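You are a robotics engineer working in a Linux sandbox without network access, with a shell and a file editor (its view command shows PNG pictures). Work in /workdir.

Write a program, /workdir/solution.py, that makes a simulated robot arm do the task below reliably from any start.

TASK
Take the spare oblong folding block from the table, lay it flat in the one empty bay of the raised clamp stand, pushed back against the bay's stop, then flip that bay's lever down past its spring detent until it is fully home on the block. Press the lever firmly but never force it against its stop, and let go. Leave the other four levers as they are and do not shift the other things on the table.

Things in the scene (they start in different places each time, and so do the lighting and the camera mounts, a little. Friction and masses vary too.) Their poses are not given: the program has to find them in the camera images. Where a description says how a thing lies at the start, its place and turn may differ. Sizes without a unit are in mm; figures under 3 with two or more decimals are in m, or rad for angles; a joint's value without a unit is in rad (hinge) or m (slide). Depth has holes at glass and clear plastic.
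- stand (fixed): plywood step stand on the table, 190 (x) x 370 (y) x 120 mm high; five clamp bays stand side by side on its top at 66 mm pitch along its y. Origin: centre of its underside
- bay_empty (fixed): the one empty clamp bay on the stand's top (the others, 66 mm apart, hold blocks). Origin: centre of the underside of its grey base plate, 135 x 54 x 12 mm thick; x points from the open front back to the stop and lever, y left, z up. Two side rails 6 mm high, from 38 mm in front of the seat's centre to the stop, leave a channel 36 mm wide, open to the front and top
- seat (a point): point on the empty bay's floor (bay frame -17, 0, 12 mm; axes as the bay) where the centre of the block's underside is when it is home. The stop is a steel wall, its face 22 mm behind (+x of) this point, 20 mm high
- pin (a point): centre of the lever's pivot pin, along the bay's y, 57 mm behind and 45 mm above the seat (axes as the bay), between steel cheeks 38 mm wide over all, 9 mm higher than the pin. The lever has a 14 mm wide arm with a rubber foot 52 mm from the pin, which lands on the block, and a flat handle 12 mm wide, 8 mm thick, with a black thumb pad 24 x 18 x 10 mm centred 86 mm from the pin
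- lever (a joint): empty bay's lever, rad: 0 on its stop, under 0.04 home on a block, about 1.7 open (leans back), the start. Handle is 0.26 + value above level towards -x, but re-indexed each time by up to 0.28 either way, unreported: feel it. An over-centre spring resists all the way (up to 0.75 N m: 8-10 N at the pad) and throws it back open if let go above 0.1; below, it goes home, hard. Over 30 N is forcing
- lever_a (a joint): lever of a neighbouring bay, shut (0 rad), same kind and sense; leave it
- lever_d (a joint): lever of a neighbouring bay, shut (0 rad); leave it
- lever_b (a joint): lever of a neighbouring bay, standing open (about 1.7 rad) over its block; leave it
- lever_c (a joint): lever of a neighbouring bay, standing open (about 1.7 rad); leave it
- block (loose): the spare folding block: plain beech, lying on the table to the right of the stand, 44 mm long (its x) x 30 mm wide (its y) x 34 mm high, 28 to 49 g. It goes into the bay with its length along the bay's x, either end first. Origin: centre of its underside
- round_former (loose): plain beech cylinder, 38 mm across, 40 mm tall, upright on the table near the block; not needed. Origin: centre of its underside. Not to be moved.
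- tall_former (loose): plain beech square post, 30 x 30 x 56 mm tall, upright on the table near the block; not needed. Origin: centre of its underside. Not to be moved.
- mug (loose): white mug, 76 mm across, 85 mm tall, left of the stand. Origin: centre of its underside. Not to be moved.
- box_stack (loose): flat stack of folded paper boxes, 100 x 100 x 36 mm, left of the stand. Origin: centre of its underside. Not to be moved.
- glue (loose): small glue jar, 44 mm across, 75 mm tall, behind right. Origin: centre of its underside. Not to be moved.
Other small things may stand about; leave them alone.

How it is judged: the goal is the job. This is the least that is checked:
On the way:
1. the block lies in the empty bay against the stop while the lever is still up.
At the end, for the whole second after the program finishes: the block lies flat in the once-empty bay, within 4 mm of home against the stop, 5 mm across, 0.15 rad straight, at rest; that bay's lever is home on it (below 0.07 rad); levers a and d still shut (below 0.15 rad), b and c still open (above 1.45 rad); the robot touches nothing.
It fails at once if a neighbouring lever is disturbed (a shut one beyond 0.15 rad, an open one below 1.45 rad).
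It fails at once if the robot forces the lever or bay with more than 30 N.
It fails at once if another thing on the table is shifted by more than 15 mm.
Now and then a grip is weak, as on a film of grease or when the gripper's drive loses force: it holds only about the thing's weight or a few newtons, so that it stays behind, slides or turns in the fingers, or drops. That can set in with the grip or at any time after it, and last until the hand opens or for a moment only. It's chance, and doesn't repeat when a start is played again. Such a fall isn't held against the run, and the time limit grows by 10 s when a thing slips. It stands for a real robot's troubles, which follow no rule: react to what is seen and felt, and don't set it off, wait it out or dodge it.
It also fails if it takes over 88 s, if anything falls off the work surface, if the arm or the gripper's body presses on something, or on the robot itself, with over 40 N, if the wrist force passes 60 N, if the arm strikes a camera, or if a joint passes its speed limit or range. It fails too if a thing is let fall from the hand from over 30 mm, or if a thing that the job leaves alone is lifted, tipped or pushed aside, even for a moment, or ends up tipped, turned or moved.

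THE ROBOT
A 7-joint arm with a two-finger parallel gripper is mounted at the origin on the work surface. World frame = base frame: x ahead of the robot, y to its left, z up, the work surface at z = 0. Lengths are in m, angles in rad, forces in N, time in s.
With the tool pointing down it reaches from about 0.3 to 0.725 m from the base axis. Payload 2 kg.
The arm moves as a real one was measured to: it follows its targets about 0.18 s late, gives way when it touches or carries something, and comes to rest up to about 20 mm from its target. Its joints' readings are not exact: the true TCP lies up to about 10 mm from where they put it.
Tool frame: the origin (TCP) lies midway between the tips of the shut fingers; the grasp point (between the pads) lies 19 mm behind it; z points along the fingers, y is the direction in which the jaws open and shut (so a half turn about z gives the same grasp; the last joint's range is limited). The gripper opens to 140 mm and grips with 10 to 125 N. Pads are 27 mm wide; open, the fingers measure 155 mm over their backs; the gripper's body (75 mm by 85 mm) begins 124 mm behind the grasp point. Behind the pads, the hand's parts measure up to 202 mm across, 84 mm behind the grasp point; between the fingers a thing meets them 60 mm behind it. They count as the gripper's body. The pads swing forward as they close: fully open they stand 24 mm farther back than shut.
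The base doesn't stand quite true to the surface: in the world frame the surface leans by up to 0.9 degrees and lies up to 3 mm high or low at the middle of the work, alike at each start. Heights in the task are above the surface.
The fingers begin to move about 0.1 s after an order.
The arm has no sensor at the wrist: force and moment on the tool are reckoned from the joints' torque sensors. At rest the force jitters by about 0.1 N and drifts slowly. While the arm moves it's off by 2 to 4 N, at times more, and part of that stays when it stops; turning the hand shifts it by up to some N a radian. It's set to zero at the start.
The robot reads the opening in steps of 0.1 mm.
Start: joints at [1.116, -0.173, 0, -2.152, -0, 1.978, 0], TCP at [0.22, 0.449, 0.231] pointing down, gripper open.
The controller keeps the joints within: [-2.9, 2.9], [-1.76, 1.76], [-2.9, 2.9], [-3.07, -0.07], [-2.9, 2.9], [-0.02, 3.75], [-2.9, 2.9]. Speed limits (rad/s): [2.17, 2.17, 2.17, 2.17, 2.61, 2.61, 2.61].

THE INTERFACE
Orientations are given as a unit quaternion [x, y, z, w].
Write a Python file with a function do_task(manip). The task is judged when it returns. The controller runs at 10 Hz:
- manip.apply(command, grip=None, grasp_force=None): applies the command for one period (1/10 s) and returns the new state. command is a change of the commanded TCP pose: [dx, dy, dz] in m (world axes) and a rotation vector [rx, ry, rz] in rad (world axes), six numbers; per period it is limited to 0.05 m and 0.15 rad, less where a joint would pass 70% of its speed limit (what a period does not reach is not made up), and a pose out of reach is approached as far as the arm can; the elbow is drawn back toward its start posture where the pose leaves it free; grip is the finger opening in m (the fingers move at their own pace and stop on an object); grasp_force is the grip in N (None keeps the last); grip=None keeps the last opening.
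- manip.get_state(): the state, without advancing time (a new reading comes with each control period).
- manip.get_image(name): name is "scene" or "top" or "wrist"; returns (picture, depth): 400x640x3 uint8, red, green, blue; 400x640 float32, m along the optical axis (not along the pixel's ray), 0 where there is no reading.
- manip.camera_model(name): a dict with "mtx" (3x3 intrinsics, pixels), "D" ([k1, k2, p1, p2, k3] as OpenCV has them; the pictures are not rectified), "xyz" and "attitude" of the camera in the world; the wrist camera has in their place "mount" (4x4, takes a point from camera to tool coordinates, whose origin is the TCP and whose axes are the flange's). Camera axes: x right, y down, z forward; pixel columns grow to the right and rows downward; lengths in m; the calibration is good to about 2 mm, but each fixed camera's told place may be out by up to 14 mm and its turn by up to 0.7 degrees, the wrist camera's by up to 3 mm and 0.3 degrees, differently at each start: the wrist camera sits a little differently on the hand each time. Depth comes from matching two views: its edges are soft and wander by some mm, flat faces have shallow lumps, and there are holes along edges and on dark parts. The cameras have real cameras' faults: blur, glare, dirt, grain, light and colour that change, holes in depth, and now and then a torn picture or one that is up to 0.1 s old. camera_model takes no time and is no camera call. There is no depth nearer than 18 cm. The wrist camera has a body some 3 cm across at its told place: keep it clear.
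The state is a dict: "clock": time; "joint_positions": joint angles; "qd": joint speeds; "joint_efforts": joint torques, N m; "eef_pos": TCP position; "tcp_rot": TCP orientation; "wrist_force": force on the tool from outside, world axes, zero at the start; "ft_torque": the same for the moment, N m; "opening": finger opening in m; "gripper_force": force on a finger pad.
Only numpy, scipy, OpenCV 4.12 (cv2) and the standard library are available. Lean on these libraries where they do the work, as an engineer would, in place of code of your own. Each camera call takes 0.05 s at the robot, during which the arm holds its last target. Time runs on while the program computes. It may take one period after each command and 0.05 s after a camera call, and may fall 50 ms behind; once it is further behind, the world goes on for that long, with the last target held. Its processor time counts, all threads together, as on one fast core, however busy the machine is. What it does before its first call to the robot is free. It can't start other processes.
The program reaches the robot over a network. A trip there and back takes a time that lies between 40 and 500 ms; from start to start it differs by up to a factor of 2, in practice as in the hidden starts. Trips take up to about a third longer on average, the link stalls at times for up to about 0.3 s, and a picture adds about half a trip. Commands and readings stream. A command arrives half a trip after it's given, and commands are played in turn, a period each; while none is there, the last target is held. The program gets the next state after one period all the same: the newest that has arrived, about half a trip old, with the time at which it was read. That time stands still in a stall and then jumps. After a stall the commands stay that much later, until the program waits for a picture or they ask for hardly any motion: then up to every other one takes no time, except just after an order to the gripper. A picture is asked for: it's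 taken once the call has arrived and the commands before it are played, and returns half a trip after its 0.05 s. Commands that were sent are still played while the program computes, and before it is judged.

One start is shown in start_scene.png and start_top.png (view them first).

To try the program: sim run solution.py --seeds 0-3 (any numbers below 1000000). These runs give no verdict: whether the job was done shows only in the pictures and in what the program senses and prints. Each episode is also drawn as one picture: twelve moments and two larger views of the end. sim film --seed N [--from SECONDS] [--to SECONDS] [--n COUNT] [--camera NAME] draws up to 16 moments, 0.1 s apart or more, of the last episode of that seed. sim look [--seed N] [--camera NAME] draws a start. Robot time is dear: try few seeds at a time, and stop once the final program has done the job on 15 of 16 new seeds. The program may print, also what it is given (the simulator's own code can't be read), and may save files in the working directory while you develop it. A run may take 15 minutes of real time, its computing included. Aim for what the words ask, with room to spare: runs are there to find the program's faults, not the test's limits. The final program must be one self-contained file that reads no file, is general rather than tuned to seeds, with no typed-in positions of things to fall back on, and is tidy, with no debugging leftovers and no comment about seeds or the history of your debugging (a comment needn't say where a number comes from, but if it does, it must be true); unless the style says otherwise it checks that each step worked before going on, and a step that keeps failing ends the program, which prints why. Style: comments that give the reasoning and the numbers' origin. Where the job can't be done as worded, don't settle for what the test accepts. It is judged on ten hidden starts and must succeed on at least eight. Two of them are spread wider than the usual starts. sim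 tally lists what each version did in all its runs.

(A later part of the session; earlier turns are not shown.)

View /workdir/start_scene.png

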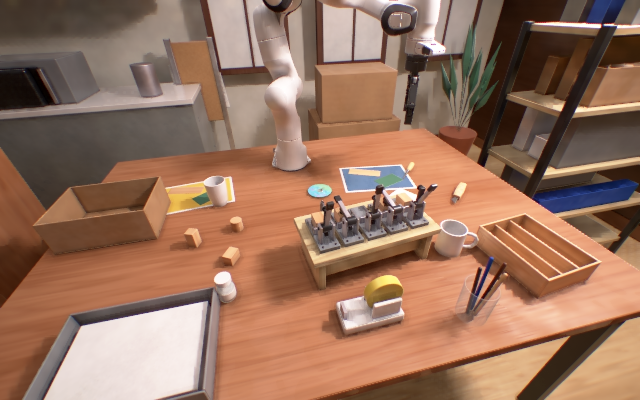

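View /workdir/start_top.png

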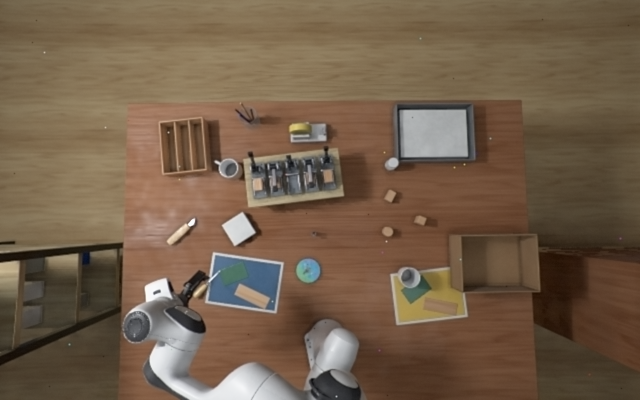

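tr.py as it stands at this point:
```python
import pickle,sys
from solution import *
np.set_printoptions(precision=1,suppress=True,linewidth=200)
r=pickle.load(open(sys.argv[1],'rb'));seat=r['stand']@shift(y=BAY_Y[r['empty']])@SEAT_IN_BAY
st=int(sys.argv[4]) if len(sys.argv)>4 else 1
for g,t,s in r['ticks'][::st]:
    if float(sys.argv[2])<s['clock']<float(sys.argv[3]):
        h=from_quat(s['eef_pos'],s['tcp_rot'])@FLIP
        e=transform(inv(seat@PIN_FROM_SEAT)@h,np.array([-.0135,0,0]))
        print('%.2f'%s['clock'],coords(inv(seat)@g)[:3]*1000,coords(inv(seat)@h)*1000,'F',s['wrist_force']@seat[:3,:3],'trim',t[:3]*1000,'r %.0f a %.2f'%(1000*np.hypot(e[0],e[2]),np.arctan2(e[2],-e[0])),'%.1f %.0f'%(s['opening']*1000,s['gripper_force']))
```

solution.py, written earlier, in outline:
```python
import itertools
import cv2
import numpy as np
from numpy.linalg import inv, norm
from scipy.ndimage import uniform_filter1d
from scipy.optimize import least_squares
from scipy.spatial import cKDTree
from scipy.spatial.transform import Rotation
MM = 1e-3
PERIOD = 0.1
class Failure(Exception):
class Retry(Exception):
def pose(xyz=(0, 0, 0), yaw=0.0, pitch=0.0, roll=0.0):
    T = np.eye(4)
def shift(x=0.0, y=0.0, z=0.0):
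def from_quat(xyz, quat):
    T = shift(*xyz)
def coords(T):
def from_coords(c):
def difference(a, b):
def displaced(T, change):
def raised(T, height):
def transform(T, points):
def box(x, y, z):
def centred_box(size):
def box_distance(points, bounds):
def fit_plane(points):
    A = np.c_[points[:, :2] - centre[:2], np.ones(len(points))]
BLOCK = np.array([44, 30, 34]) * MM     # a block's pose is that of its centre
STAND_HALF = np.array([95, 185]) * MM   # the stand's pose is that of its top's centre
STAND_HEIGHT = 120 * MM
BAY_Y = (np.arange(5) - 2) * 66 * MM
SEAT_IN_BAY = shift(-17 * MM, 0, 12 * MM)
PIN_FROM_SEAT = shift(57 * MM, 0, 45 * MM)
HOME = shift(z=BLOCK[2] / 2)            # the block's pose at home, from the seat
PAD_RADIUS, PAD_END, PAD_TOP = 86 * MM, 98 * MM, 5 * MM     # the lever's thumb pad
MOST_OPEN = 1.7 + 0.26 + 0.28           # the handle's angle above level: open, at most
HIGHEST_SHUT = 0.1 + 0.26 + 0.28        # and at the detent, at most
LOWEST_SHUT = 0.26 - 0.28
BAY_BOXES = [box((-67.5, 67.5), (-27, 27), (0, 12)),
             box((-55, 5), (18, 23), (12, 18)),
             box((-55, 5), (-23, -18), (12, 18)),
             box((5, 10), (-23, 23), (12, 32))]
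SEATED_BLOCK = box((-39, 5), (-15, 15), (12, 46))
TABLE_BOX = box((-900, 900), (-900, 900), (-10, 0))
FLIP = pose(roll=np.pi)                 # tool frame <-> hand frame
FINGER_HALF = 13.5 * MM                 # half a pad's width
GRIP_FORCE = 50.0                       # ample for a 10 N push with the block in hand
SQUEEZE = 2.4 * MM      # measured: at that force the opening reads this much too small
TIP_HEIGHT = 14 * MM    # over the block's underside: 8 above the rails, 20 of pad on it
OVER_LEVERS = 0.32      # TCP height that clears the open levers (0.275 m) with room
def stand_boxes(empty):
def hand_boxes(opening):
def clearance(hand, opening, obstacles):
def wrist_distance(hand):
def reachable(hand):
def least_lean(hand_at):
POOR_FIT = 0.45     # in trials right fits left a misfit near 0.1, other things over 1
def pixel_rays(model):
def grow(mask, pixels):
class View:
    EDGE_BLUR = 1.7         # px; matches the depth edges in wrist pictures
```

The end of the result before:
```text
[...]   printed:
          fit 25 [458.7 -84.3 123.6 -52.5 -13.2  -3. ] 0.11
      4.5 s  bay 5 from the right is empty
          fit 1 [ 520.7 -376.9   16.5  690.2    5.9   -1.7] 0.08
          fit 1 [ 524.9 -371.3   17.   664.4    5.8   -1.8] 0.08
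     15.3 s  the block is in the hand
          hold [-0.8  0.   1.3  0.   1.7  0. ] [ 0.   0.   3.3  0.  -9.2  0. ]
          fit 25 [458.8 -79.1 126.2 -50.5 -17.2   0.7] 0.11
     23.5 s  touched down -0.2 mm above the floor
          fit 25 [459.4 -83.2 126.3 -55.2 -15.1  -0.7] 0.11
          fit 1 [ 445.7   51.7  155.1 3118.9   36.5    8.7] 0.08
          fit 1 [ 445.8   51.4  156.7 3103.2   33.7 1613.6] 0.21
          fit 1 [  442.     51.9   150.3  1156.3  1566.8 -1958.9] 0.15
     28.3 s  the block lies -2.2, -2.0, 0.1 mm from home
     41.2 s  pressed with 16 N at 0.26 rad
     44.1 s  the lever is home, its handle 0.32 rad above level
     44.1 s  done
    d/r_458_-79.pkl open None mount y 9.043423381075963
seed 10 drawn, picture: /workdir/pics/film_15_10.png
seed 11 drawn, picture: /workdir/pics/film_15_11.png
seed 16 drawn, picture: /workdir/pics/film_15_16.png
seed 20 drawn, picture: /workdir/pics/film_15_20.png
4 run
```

```bash
cd /workdir; python3 tr.py d/r_443_29.pkl 29.5 36; python3 tr.py d/r_458_-79.pkl 23.3 26.3; cat > v6.py <<'E'
import pickle,glob
from solution import *
np.set_printoptions(precision=1,suppress=True,linewidth=200)
ims=[]
for f in ['d/r_443_29.pkl','d/r_458_-79.pkl','d/r_557_-15.pkl','d/r_585_-85.pkl']:
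    r=pickle.load(open(f,'rb'));rays=pixel_rays(r['model']);e=r['empty']
    d,cam,hand,s=r['views'][-2];v=View(d,r['model'],rays,cam)
    S=refine_stand(v,r['stand'],e)
    for b in range(5):
        home=S@shift(y=BAY_Y[b])@SEAT_IN_BAY@HOME
        bd=v.render(stand_boxes(b),S,v.render([TABLE_BOX],v.table()))
        B,m=fit_block(v,home,bd,False);print(f,b,'*' if b==e else ' ',coords(inv(home)@B)*1000,round(m,2))
    row=[]
    for i in (0,3,4,5):
        d=r['views'][i][0];h=cv2.applyColorMap(np.clip((.48-d)/.3*255,0,255).astype(np.uint8),cv2.COLORMAP_TURBO);h[d==0]=0;row.append(cv2.resize(h,None,fx=.75,fy=.75))
    ims.append(np.hstack(row))
cv2.imwrite('a.png',np.vstack(ims))
E
python3 v6.py
```

View /workdir/a.png

```text
29.56 [109.6  -0.  120. ] [128.6  -1.  115.4  -5.3 -13.7  -5.2] F [-3.   1.3 -1.2] trim [-1.9 -1.6  1.5] r 91 a 2.26 0.0 1
29.66 [105.4  -0.  121.7] [126.   -1.  117.3  -5.5 -16.   -5.5] F [-2.4  1.7 -0.6] trim [-2.5 -1.4  0.6] r 91 a 2.23 0.0 1
29.76 [101.2  -0.  123.2] [123.5  -1.1 119.   -5.8 -18.2  -5.8] F [-1.4  0.9 -0.6] trim [-3.2 -1.1 -0.4] r 91 a 2.19 0.0 1
29.86 [ 96.8  -0.  124.5] [120.8  -1.1 120.7  -6.  -20.3  -6. ] F [-2.1  0.9  0.4] trim [-3.7 -0.9 -1.5] r 91 a 2.16 0.0 1
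29.96 [ 92.5  -0.  125.6] [118.1  -1.1 122.4  -6.3 -22.3  -6.2] F [-0.8  0.3  0.6] trim [-4.3 -0.6 -2.6] r 91 a 2.12 0.0 2
30.06 [ 88.1  -0.  126.5] [115.3  -1.1 123.9  -6.6 -24.2  -6.4] F [0.5 0.7 0.6] trim [-4.9 -0.3 -3.7] r 90 a 2.09 0.0 2
30.16 [ 83.6  -0.  127.2] [112.4  -1.1 125.4  -6.8 -26.   -6.6] F [-0.7  0.5  1. ] trim [-5.5 -0.1 -4.9] r 90 a 2.05 0.0 2
30.26 [ 79.2  -0.  127.7] [109.7  -1.2 126.7  -7.1 -27.6  -6.8] F [ 0.3 -0.1  1.1] trim [-6.   0.2 -6.1] r 90 a 2.02 0.0 2
30.36 [ 74.7  -0.  128. ] [106.9  -1.2 127.8  -7.4 -29.   -6.9] F [ 0.6 -0.4  2.3] trim [-6.5  0.5 -7.4] r 90 a 1.99 0.0 3
30.46 [ 70.2  -0.  128.1] [104.2  -1.2 128.9  -7.7 -30.3  -7.1] F [1.3 0.5 3.3] trim [-6.9  0.8 -8.7] r 90 a 1.95 0.0 3
30.56 [ 65.7   0.  128. ] [101.6  -1.2 129.8  -8.  -31.5  -7.2] F [1.1 0.3 4.3] trim [ -7.4   1.  -10. ] r 90 a 1.92 0.0 3
30.66 [ 61.2   0.  127.6] [ 99.   -1.2 130.7  -8.2 -32.5  -7.2] F [3.4 0.2 5.2] trim [ -7.8   1.3 -11.4] r 90 a 1.89 0.0 3
30.76 [ 56.8  -0.  127. ] [ 96.4  -1.3 131.4  -8.5 -33.5  -7.3] F [4.  0.5 6.5] trim [ -8.1   1.6 -12.8] r 90 a 1.86 0.0 4
30.86 [ 52.3  -0.  126.1] [ 93.9  -1.3 132.1  -8.8 -34.2  -7.3] F [4.5 0.  8. ] trim [ -8.5   1.9 -14.2] r 90 a 1.83 0.0 4
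30.96 [ 48.  -0. 125.] [ 91.   -1.3 132.1  -9.  -33.7  -7.3] F [ 4.7 -0.3  8.6] trim [ -8.8   2.2 -15.6] r 89 a 1.80 -0.0 4
31.06 [ 43.7  -0.  123.7] [ 86.7  -1.4 130.4  -8.  -29.8  -7.1] F [5.7 0.3 9. ] trim [ -9.    2.5 -16.9] r 87 a 1.76 -0.0 4
31.16 [ 39.5  -0.  122.1] [ 81.4  -1.5 127.9  -6.2 -24.2  -6.9] F [4.1 1.1 8.6] trim [ -9.1   2.8 -17.7] r 83 a 1.70 -0.0 4
31.26 [ 35.3   0.  120.3] [ 75.5  -1.6 125.2  -4.2 -18.2  -6.6] F [3.9 0.9 8. ] trim [ -9.1   3.1 -17.8] r 80 a 1.63 -0.0 4
31.36 [ 31.8  -0.  118.6] [ 69.6  -1.7 122.8  -2.3 -12.9  -6.2] F [4.7 1.3 9. ] trim [ -9.1   3.5 -17.2] r 78 a 1.56 -0.0 4
31.46 [ 28.3  -0.  116.6] [ 65.4  -1.6 122.6  -0.5 -12.2  -5.8] F [6.4 1.6 9. ] trim [ -9.1   3.8 -16. ] r 78 a 1.50 -0.0 5
31.56 [ 25.3  -0.  114.8] [ 61.2  -1.6 122.4   0.9 -11.6  -5.1] F [7.  1.9 8.8] trim [ -9.2   4.2 -14.8] r 78 a 1.45 -0.0 5
31.66 [ 22.4  -0.  112.8] [ 57.1  -1.5 122.    1.7 -10.7  -4.1] F [6.7 1.  9.6] trim [ -9.3   4.5 -13.7] r 78 a 1.40 -0.0 5
31.76 [ 20.  -0. 111.] [ 53.   -1.5 121.3   2.2  -9.5  -3.2] F [5.7 1.3 9.8] trim [ -9.5   4.9 -12.6] r 78 a 1.35 -0.0 5
31.86 [ 18.   -0.  109.5] [ 49.1  -1.5 120.5   2.3  -8.   -2.4] F [6.1 1.1 9.9] trim [ -9.7   5.2 -11.6] r 78 a 1.29 -0.0 5
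31.96 [ 16.1   0.  107.9] [ 45.3  -1.4 119.6   2.1  -6.1  -1.8] F [5.6 0.  9.2] trim [-10.    5.5 -10.6] r 79 a 1.24 -0.0 5
32.06 [ 14.6  -0.  106.5] [ 41.7  -1.4 118.5   1.8  -4.   -1.5] F [5.4 0.1 9. ] trim [-10.3   5.9  -9.7] r 79 a 1.20 -0.0 5
32.16 [ 13.5  -0.  105.5] [ 38.3  -1.3 117.1   1.5  -1.4  -1.2] F [3. 0. 9.] trim [-10.7   6.2  -8.8] r 79 a 1.15 -0.0 5
32.26 [ 12.4  -0.  104.5] [ 35.1  -1.3 115.8   1.2   1.1  -0.9] F [ 3.6 -0.1  8.5] trim [-11.    6.5  -8. ] r 79 a 1.11 -0.0 5
32.36 [ 11.4  -0.  103.4] [ 32.1  -1.2 114.4   0.9   3.8  -0.7] F [3.1 0.2 7.8] trim [-11.4   6.8  -7.2] r 79 a 1.07 -0.0 4
32.46 [ 10.3   0.  102.3] [ 29.3  -1.2 112.9   0.6   6.7  -0.4] F [ 2.8 -0.5  6.9] trim [-11.8   7.   -6.5] r 80 a 1.03 -0.0 4
32.56 [  9.3  -0.  101.3] [ 26.6  -1.1 111.4   0.3   9.7  -0.2] F [ 2.2 -0.5  6.5] trim [-12.2   7.3  -5.8] r 80 a 0.99 -0.0 4
32.66 [  8.3  -0.  100.1] [ 23.9  -1.1 109.7   0.1  13.1   0.1] F [ 3.3 -1.4  5.4] trim [-12.7   7.6  -5.1] r 80 a 0.95 -0.0 4
32.75 [ 7.3 -0.  99. ] [ 21.2  -1.  107.9  -0.1  16.7   0.4] F [ 2.8 -1.3  5.6] trim [-13.1   7.8  -4.6] r 80 a 0.91 0.0 3
32.86 [ 6.3 -0.  97.9] [ 17.9  -0.9 105.5  -0.3  21.1   0.8] F [ 1.4 -1.9  4.2] trim [-13.5   8.   -4. ] r 80 a 0.86 0.0 3
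32.96 [ 5.4 -0.  96.7] [ 14.9  -0.8 103.   -0.5  24.5   1. ] F [ 1.  -2.1  2.3] trim [-13.9   8.2  -3.5] r 81 a 0.81 0.0 2
33.06 [ 4.5 -0.  95.5] [ 11.9  -0.8 100.4  -0.5  26.7   1.2] F [ 1.5 -3.2  1.8] trim [-14.4   8.4  -3.1] r 81 a 0.76 0.0 2
33.16 [ 3.6 -0.  94.3] [ 8.4 -0.6 97.8 -0.5 29.6  1.4] F [ 0.4 -0.1  1.2] trim [-14.7   8.6  -2.7] r 82 a 0.71 0.0 1
33.26 [ 2.7 -0.  93.1] [ 3.6  0.1 95.3 -0.3 34.2  2.3] F [-0.9  0.7  0.8] trim [-15.    8.7  -2.5] r 84 a 0.65 0.0 1
33.36 [ 1.9 -0.  91.9] [-1.9  1.2 92.7  0.2 38.8  3.8] F [-1.9  1.1 -0.2] trim [-14.9   8.7  -2.5] r 87 a 0.59 0.0 0
33.46 [ 1.  -0.  90.6] [-5.2  2.1 91.1  0.9 36.4  4.4] F [-2.5  0.   1.3] trim [-14.3   8.4  -3. ] r 89 a 0.55 0.0 1
33.56 [ 0.2 -0.  89.4] [-5.7  2.1 91.5  1.  26.8  3.8] F [-1.8  0.5 -0.1] trim [-13.2   7.9  -3.6] r 89 a 0.55 0.0 1
33.66 [-0.6 -0.  88.1] [-5.6  2.2 91.5  0.9 16.4  3.2] F [-2.1  0.3  1.6] trim [-12.1   7.4  -4.3] r 89 a 0.55 -0.0 1
33.75 [-1.3 -0.  86.8] [-5.6  2.2 91.5  0.8  7.4  2.8] F [-2.8  0.   2.9] trim [-10.9   6.9  -4.9] r 89 a 0.55 -0.0 2
33.86 [-2.1 -0.  85.5] [-5.6  2.2 91.6  0.7 -2.2  2.3] F [-3.2  0.2  3.8] trim [-9.8  6.4 -5.6] r 89 a 0.55 -0.0 2
33.96 [-2.8 -0.  84.2] [-5.6  2.2 91.6  0.7 -9.4  2. ] F [-3.8  0.2  4.7] trim [-8.6  5.9 -6.3] r 89 a 0.55 -0.0 3
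34.06 [-3.5  0.  82.9] [ -5.6   2.2  91.6   0.6 -14.4   1.7] F [-3.8  0.6  6.7] trim [-7.5  5.4 -6.9] r 89 a 0.55 -0.0 3
34.15 [-4.2 -0.  81.5] [ -5.6   2.2  91.5   0.6 -17.1   1.5] F [-4.5  0.9  7.4] trim [-6.4  4.9 -7.6] r 89 a 0.55 -0.0 3
34.26 [-4.8 -0.  80.2] [ -5.6   2.2  91.5   0.6 -18.    1.5] F [-4.9  1.2  8.5] trim [-5.2  4.4 -8.3] r 89 a 0.55 -0.0 4
34.35 [-5.4 -0.  78.8] [ -5.6   2.2  91.4   0.6 -18.    1.5] F [-5.   1.2  9.4] trim [-4.1  3.9 -9. ] r 89 a 0.55 -0.0 4
34.46 [-6.  -0.  77.4] [ -5.6   2.2  91.4   0.6 -17.9   1.5] F [-4.7  1.3  9.8] trim [-3.   3.3 -9.6] r 89 a 0.55 -0.0 4
34.56 [-6.6 -0.  76. ] [ -5.6   2.2  91.3   0.6 -17.9   1.5] F [-5.   1.5 10.7] trim [ -1.8   2.8 -10.3] r 89 a 0.54 -0.0 5
34.66 [-7.2 -0.  74.6] [ -5.6   2.1  91.2   0.5 -17.7   1.6] F [-5.6  1.5 12.8] trim [ -0.7   2.3 -10.9] r 89 a 0.54 -0.0 6
34.76 [-7.7 -0.  73.2] [ -5.7   2.1  91.1   0.4 -17.4   1.6] F [-5.6  1.5 14.4] trim [  0.4   1.8 -11.6] r 89 a 0.54 -0.0 6
34.86 [-8.2 -0.  71.8] [ -5.7   2.1  91.    0.3 -17.2   1.7] F [-6.3  1.9 16.2] trim [  1.5   1.3 -12.3] r 89 a 0.54 -0.0 7
34.90 [-8.6 -0.  70.4] [ -5.7   2.1  91.    0.3 -17.1   1.7] F [-6.6  2.2 17.1] trim [  2.6   0.8 -12.9] r 89 a 0.54 -0.0 7
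35.06 [-9.1  0.  69. ] [ -5.6   2.   90.9   0.2 -16.7   1.7] F [-8.3  2.3 19.8] trim [  3.7   0.4 -13.6] r 89 a 0.54 -0.0 8
35.16 [-9.1  0.  69. ] [ -5.4   2.   90.8   0.1 -16.4   1.8] F [-10.3   2.2  22.1] trim [  3.7   0.4 -13.6] r 88 a 0.54 -0.0 8
35.25 [-9.1  0.  69. ] [ -5.2   2.   90.7   0.  -16.1   1.9] F [-11.4   2.4  23.9] trim [  3.7   0.4 -13.6] r 88 a 0.54 -0.0 9
35.36 [-9.1  0.  69. ] [ -5.1   1.9  90.6  -0.  -15.8   1.9] F [-12.    2.2  23.9] trim [  3.7   0.4 -13.6] r 88 a 0.54 -0.0 9
35.46 [-9.1  0.  69. ] [ -4.9   1.9  90.5  -0.  -15.5   1.9] F [-11.7   2.3  23.6] trim [  3.7   0.4 -13.6] r 88 a 0.54 -0.0 9
35.56 [-7.4  0.8 77.6] [ -4.9   1.9  90.4  -0.  -15.3   1.9] F [-11.4   2.4  23.9] trim [  3.7   0.4 -13.6] r 88 a 0.54 -0.0 9
35.66 [-5.8  1.5 86.2] [ -4.8   1.9  90.4  -0.1 -15.3   1.9] F [-11.9   2.5  23.9] trim [  3.7   0.4 -13.6] r 88 a 0.54 -0.0 9
35.76 [-4.9  1.9 90.5] [ -4.6   1.9  90.6  -0.1 -15.5   1.9] F [-10.4   2.   17.4] trim [  3.7   0.4 -13.6] r 88 a 0.54 -0.0 7
35.86 [-5.   1.9 97.9] [ -4.1   1.9  90.6  -0.1 -15.4   1.9] F [-8.5  1.7 12.1] trim [  3.7   0.4 -13.6] r 87 a 0.55 -0.0 4
35.96 [ -5.1   1.9 104.8] [ -3.5   1.8  90.4  -0.1 -14.5   2. ] F [-7.9  1.1  9.6] trim [  3.5   0.4 -13.6] r 87 a 0.55 -0.0 4
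23.34 [-13.1   0.    7.4] [-10.6   0.5  15.6  -0.1  10.9   0.5] F [ 6.1 -1.3  0.9] trim [ 2.9 -1.1  1.7] r 86 a -0.35 27.5 52
23.44 [-13.1  -0.    5.4] [-11.2   0.4  13.6   0.   11.3   0.4] F [ 6.1 -1.3  0.6] trim [ 2.3 -1.2  1.7] r 87 a -0.37 27.5 52
23.54 [-13.1  -0.    3.5] [-11.    0.5  13.5   0.1  10.2   0.4] F [ 5.7 -1.6  4.1] trim [ 1.9 -1.3  1.7] r 87 a -0.37 27.5 53
23.64 [-12.2   0.2   7.5] [-10.9   0.5  13.5   0.    9.9   0.4] F [ 5.  -1.6  5.9] trim [ 1.9 -1.3  1.7] r 87 a -0.37 27.5 53
23.74 [-11.4   0.4  11.5] [-10.9   0.5  13.5  -0.    9.6   0.4] F [ 4.9 -1.6  6.1] trim [ 1.9 -1.3  1.7] r 87 a -0.37 27.6 53
23.84 [-11.    0.5  13.5] [-10.9   0.5  13.5   0.1   9.5   0.4] F [ 5.5 -1.6  3.7] trim [ 1.9 -1.3  1.7] r 87 a -0.37 27.5 53
23.94 [-7.5  0.5 13.5] [-10.9   0.5  13.6   0.2   9.5   0.5] F [ 5.8 -1.5  1.5] trim [ 1.9 -1.3  1.7] r 87 a -0.37 27.5 52
24.04 [-4.5  0.5 13.5] [-10.9   0.5  13.6   0.4   9.4   0.6] F [ 6.1 -1.4  0.1] trim [ 1.9 -1.3  1.7] r 87 a -0.37 27.5 52
24.14 [-1.5  0.5 13.5] [-10.8   0.2  13.7   0.5   9.2   0.2] F [ 5.9 -1.7  0.1] trim [ 1.9 -1.3  1.7] r 87 a -0.37 27.5 52
24.24 [ 1.4  0.5 13.5] [-10.5  -0.4  13.7   0.5   8.6  -0.2] F [ 6.3 -1.6  0.3] trim [ 1.9 -1.2  1.6] r 87 a -0.37 27.5 52
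24.34 [ 4.4  0.5 13.5] [-9.4 -0.9 13.7  0.4  7.5 -0.5] F [ 6.2 -1.5 -0.1] trim [ 1.9 -1.   1.6] r 86 a -0.37 27.5 52
24.44 [ 7.4  0.5 13.5] [-7.3 -1.1 13.8  0.3  6.7 -0.5] F [ 4.9 -1.3 -0.5] trim [ 1.9 -0.7  1.6] r 84 a -0.38 27.5 52
24.54 [10.4  0.5 13.5] [-4.6 -1.  13.9  0.2  6.4 -0.3] F [ 4.4 -1.4 -0.2] trim [ 1.9 -0.4  1.5] r 81 a -0.39 27.5 52
24.64 [13.3  0.5 13.5] [-1.6 -0.8 13.9  0.1  6.5  0.1] F [ 4.  -0.5 -0.2] trim [ 2.  -0.1  1.4] r 78 a -0.41 27.5 52
24.74 [16.3  0.5 13.5] [-0.8 -0.6 13.4  0.7 10.3  0. ] F [-1.7 -2.1  4.8] trim [2.  0.2 1.4] r 78 a -0.42 27.6 53
24.84 [19.3  0.5 13.5] [-0.8 -0.6 13.5  1.5 12.2 -0.2] F [-2.4 -1.8  4.7] trim [2.  0.4 1.4] r 78 a -0.41 27.6 53
24.94 [22.3  0.5 13.5] [-0.7 -0.7 13.5  2.3 14.7 -0.7] F [-3.6 -2.3  5. ] trim [2.  0.7 1.4] r 78 a -0.41 27.6 53
25.04 [13.1  0.  13.5] [-0.6 -0.7 13.6  2.9 19.  -1.2] F [-5.3 -2.5  5.6] trim [2.  0.7 1.4] r 78 a -0.41 27.6 53
25.14 [ 3.9 -0.4 13.5] [-0.6 -0.8 13.7  3.  24.1 -1.7] F [-5.1 -2.5  5.9] trim [2.  0.7 1.4] r 78 a -0.41 27.6 53
25.24 [-0.7 -0.7 13.5] [-0.7 -0.7 13.6  3.  25.4 -1.7] F [-3.2 -2.3  4.9] trim [2.  0.7 1.4] r 78 a -0.41 27.6 53
25.34 [-0.7 -0.7 13.5] [-0.8 -0.7 13.6  3.  25.5 -2.4] F [-1.4 -2.4  4.7] trim [2.  0.7 1.4] r 78 a -0.41 27.6 53
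25.44 [-0.7 -0.7 13.5] [-1.1 -0.7 13.6  2.7 25.5 -2.8] F [ 2.8 -1.4 -0.3] trim [2.  0.7 1.4] r 78 a -0.41 28.5 34
25.54 [-0.7 -0.7 13.5] [-0.6  0.2 13.6  2.4 23.7 -2.2] F [ 5.  -1.2 -0.4] trim [2.  0.7 1.4] r 78 a -0.41 47.6 0
25.64 [-0.6 -0.7 20.9] [-0.2  1.  13.8  2.5 22.3 -1.6] F [ 4.8 -1.4 -0.3] trim [2.  0.5 1.4] r 77 a -0.41 48.0 0
25.74 [-0.5 -0.7 27.9] [-0.2  1.3 13.8  2.5 22.1 -1.2] F [ 5.  -1.5 -0.3] trim [1.8 0.2 1.4] r 77 a -0.41 48.0 0
25.84 [-0.4 -0.7 34.8] [-0.   1.4 14.3  2.3 21.2 -0.5] F [ 5.1 -1.8 -1.2] trim [ 1.7 -0.3  1.4] r 77 a -0.41 48.0 0
25.94 [-0.3 -0.7 41.7] [ 1.2  1.4 16.9  1.7 15.6  0.7] F [ 5.2 -2.  -0.4] trim [ 1.5 -0.7  1.4] r 75 a -0.38 48.0 0
26.04 [-0.2 -0.6 48.6] [ 4.   1.5 22.   1.1  4.2  2.5] F [ 5.3 -1.9 -0.3] trim [ 1.1 -1.2  1.4] r 70 a -0.33 48.0 0
26.14 [-0.1 -0.6 55.6] [ 5.9  1.5 28.8  0.8 -4.6  3.6] F [ 4.8 -1.9  0.1] trim [ 0.1 -1.6  1.4] r 67 a -0.25 48.0 0
26.23 [ 0.  -0.6 62.5] [ 6.1  1.2 35.7  0.6 -7.8  3.8] F [ 5.  -2.5  0.3] trim [-1.3 -2.   1.4] r 65 a -0.15 48.0 0
d/r_443_29.pkl 0   [ -3.    0.6   7.6  61.7   8.7 -88.9] 1.5
d/r_443_29.pkl 1 * [-1.9 -0.1 -0.1 -9.4 -8.5 26.3] 0.09
d/r_443_29.pkl 2   [-2.8  0.5  6.1  5.5  9.3 -0. ] 1.66
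d/r_443_29.pkl 3   [ -1.1  -0.4   0.1 -41.2 -18.6  -6.3] 0.08
d/r_443_29.pkl 4   [ -1.2  -0.9  -0.2 -40.6  10.3   6.9] 0.09
d/r_458_-79.pkl 0   [-0.9  0.1 -0.1 -1.4  9.7 30.1] 0.17
d/r_458_-79.pkl 1   [  -1.1   -1.6    7.5    1.4 -154.2  -25.3] 1.14
d/r_458_-79.pkl 2   [  -1.5   -1.     6.5  -28.9 -135.4   68. ] 1.37
d/r_458_-79.pkl 3   [ -1.3   0.3  -0.4  17.4 -28.9  30.9] 0.12
d/r_458_-79.pkl 4 * [ -2.2  -2.    0.1  25.7 -10.7  -2.2] 0.07
d/r_557_-15.pkl 0   [-1.2  0.8 -0.1 -3.1 -3.2 -2. ] 0.08
d/r_557_-15.pkl 1   [-0.8 -0.  -0.2 28.5  1.1  2.9] 0.08
d/r_557_-15.pkl 2   [ -2.7  -0.4  10.8  73.5  83.8 -43.8] 1.67
d/r_557_-15.pkl 3 * [-1.9 -1.2 -0.  35.5  8.8 30.4] 0.1
d/r_557_-15.pkl 4   [ -4.3  -1.    7.2 -25.3 -56.7  20.9] 1.58
d/r_585_-85.pkl 0   [-1.4 -0.4  0.  61.1 13.2  0.3] 0.1
d/r_585_-85.pkl 1   [ -2.8  -0.4   8.9  76.7 -74.2 -17.1] 1.35
d/r_585_-85.pkl 2   [ -3.4  -0.2   8.1  85.4  55.5 -38.9] 1.66
d/r_585_-85.pkl 3 * [ -1.4  -1.3  -0.1  -5.4 -23.1 -44.6] 0.09
d/r_585_-85.pkl 4   [-1.2 -0.3  0.  -9.3  3.4 16. ] 0.09
```

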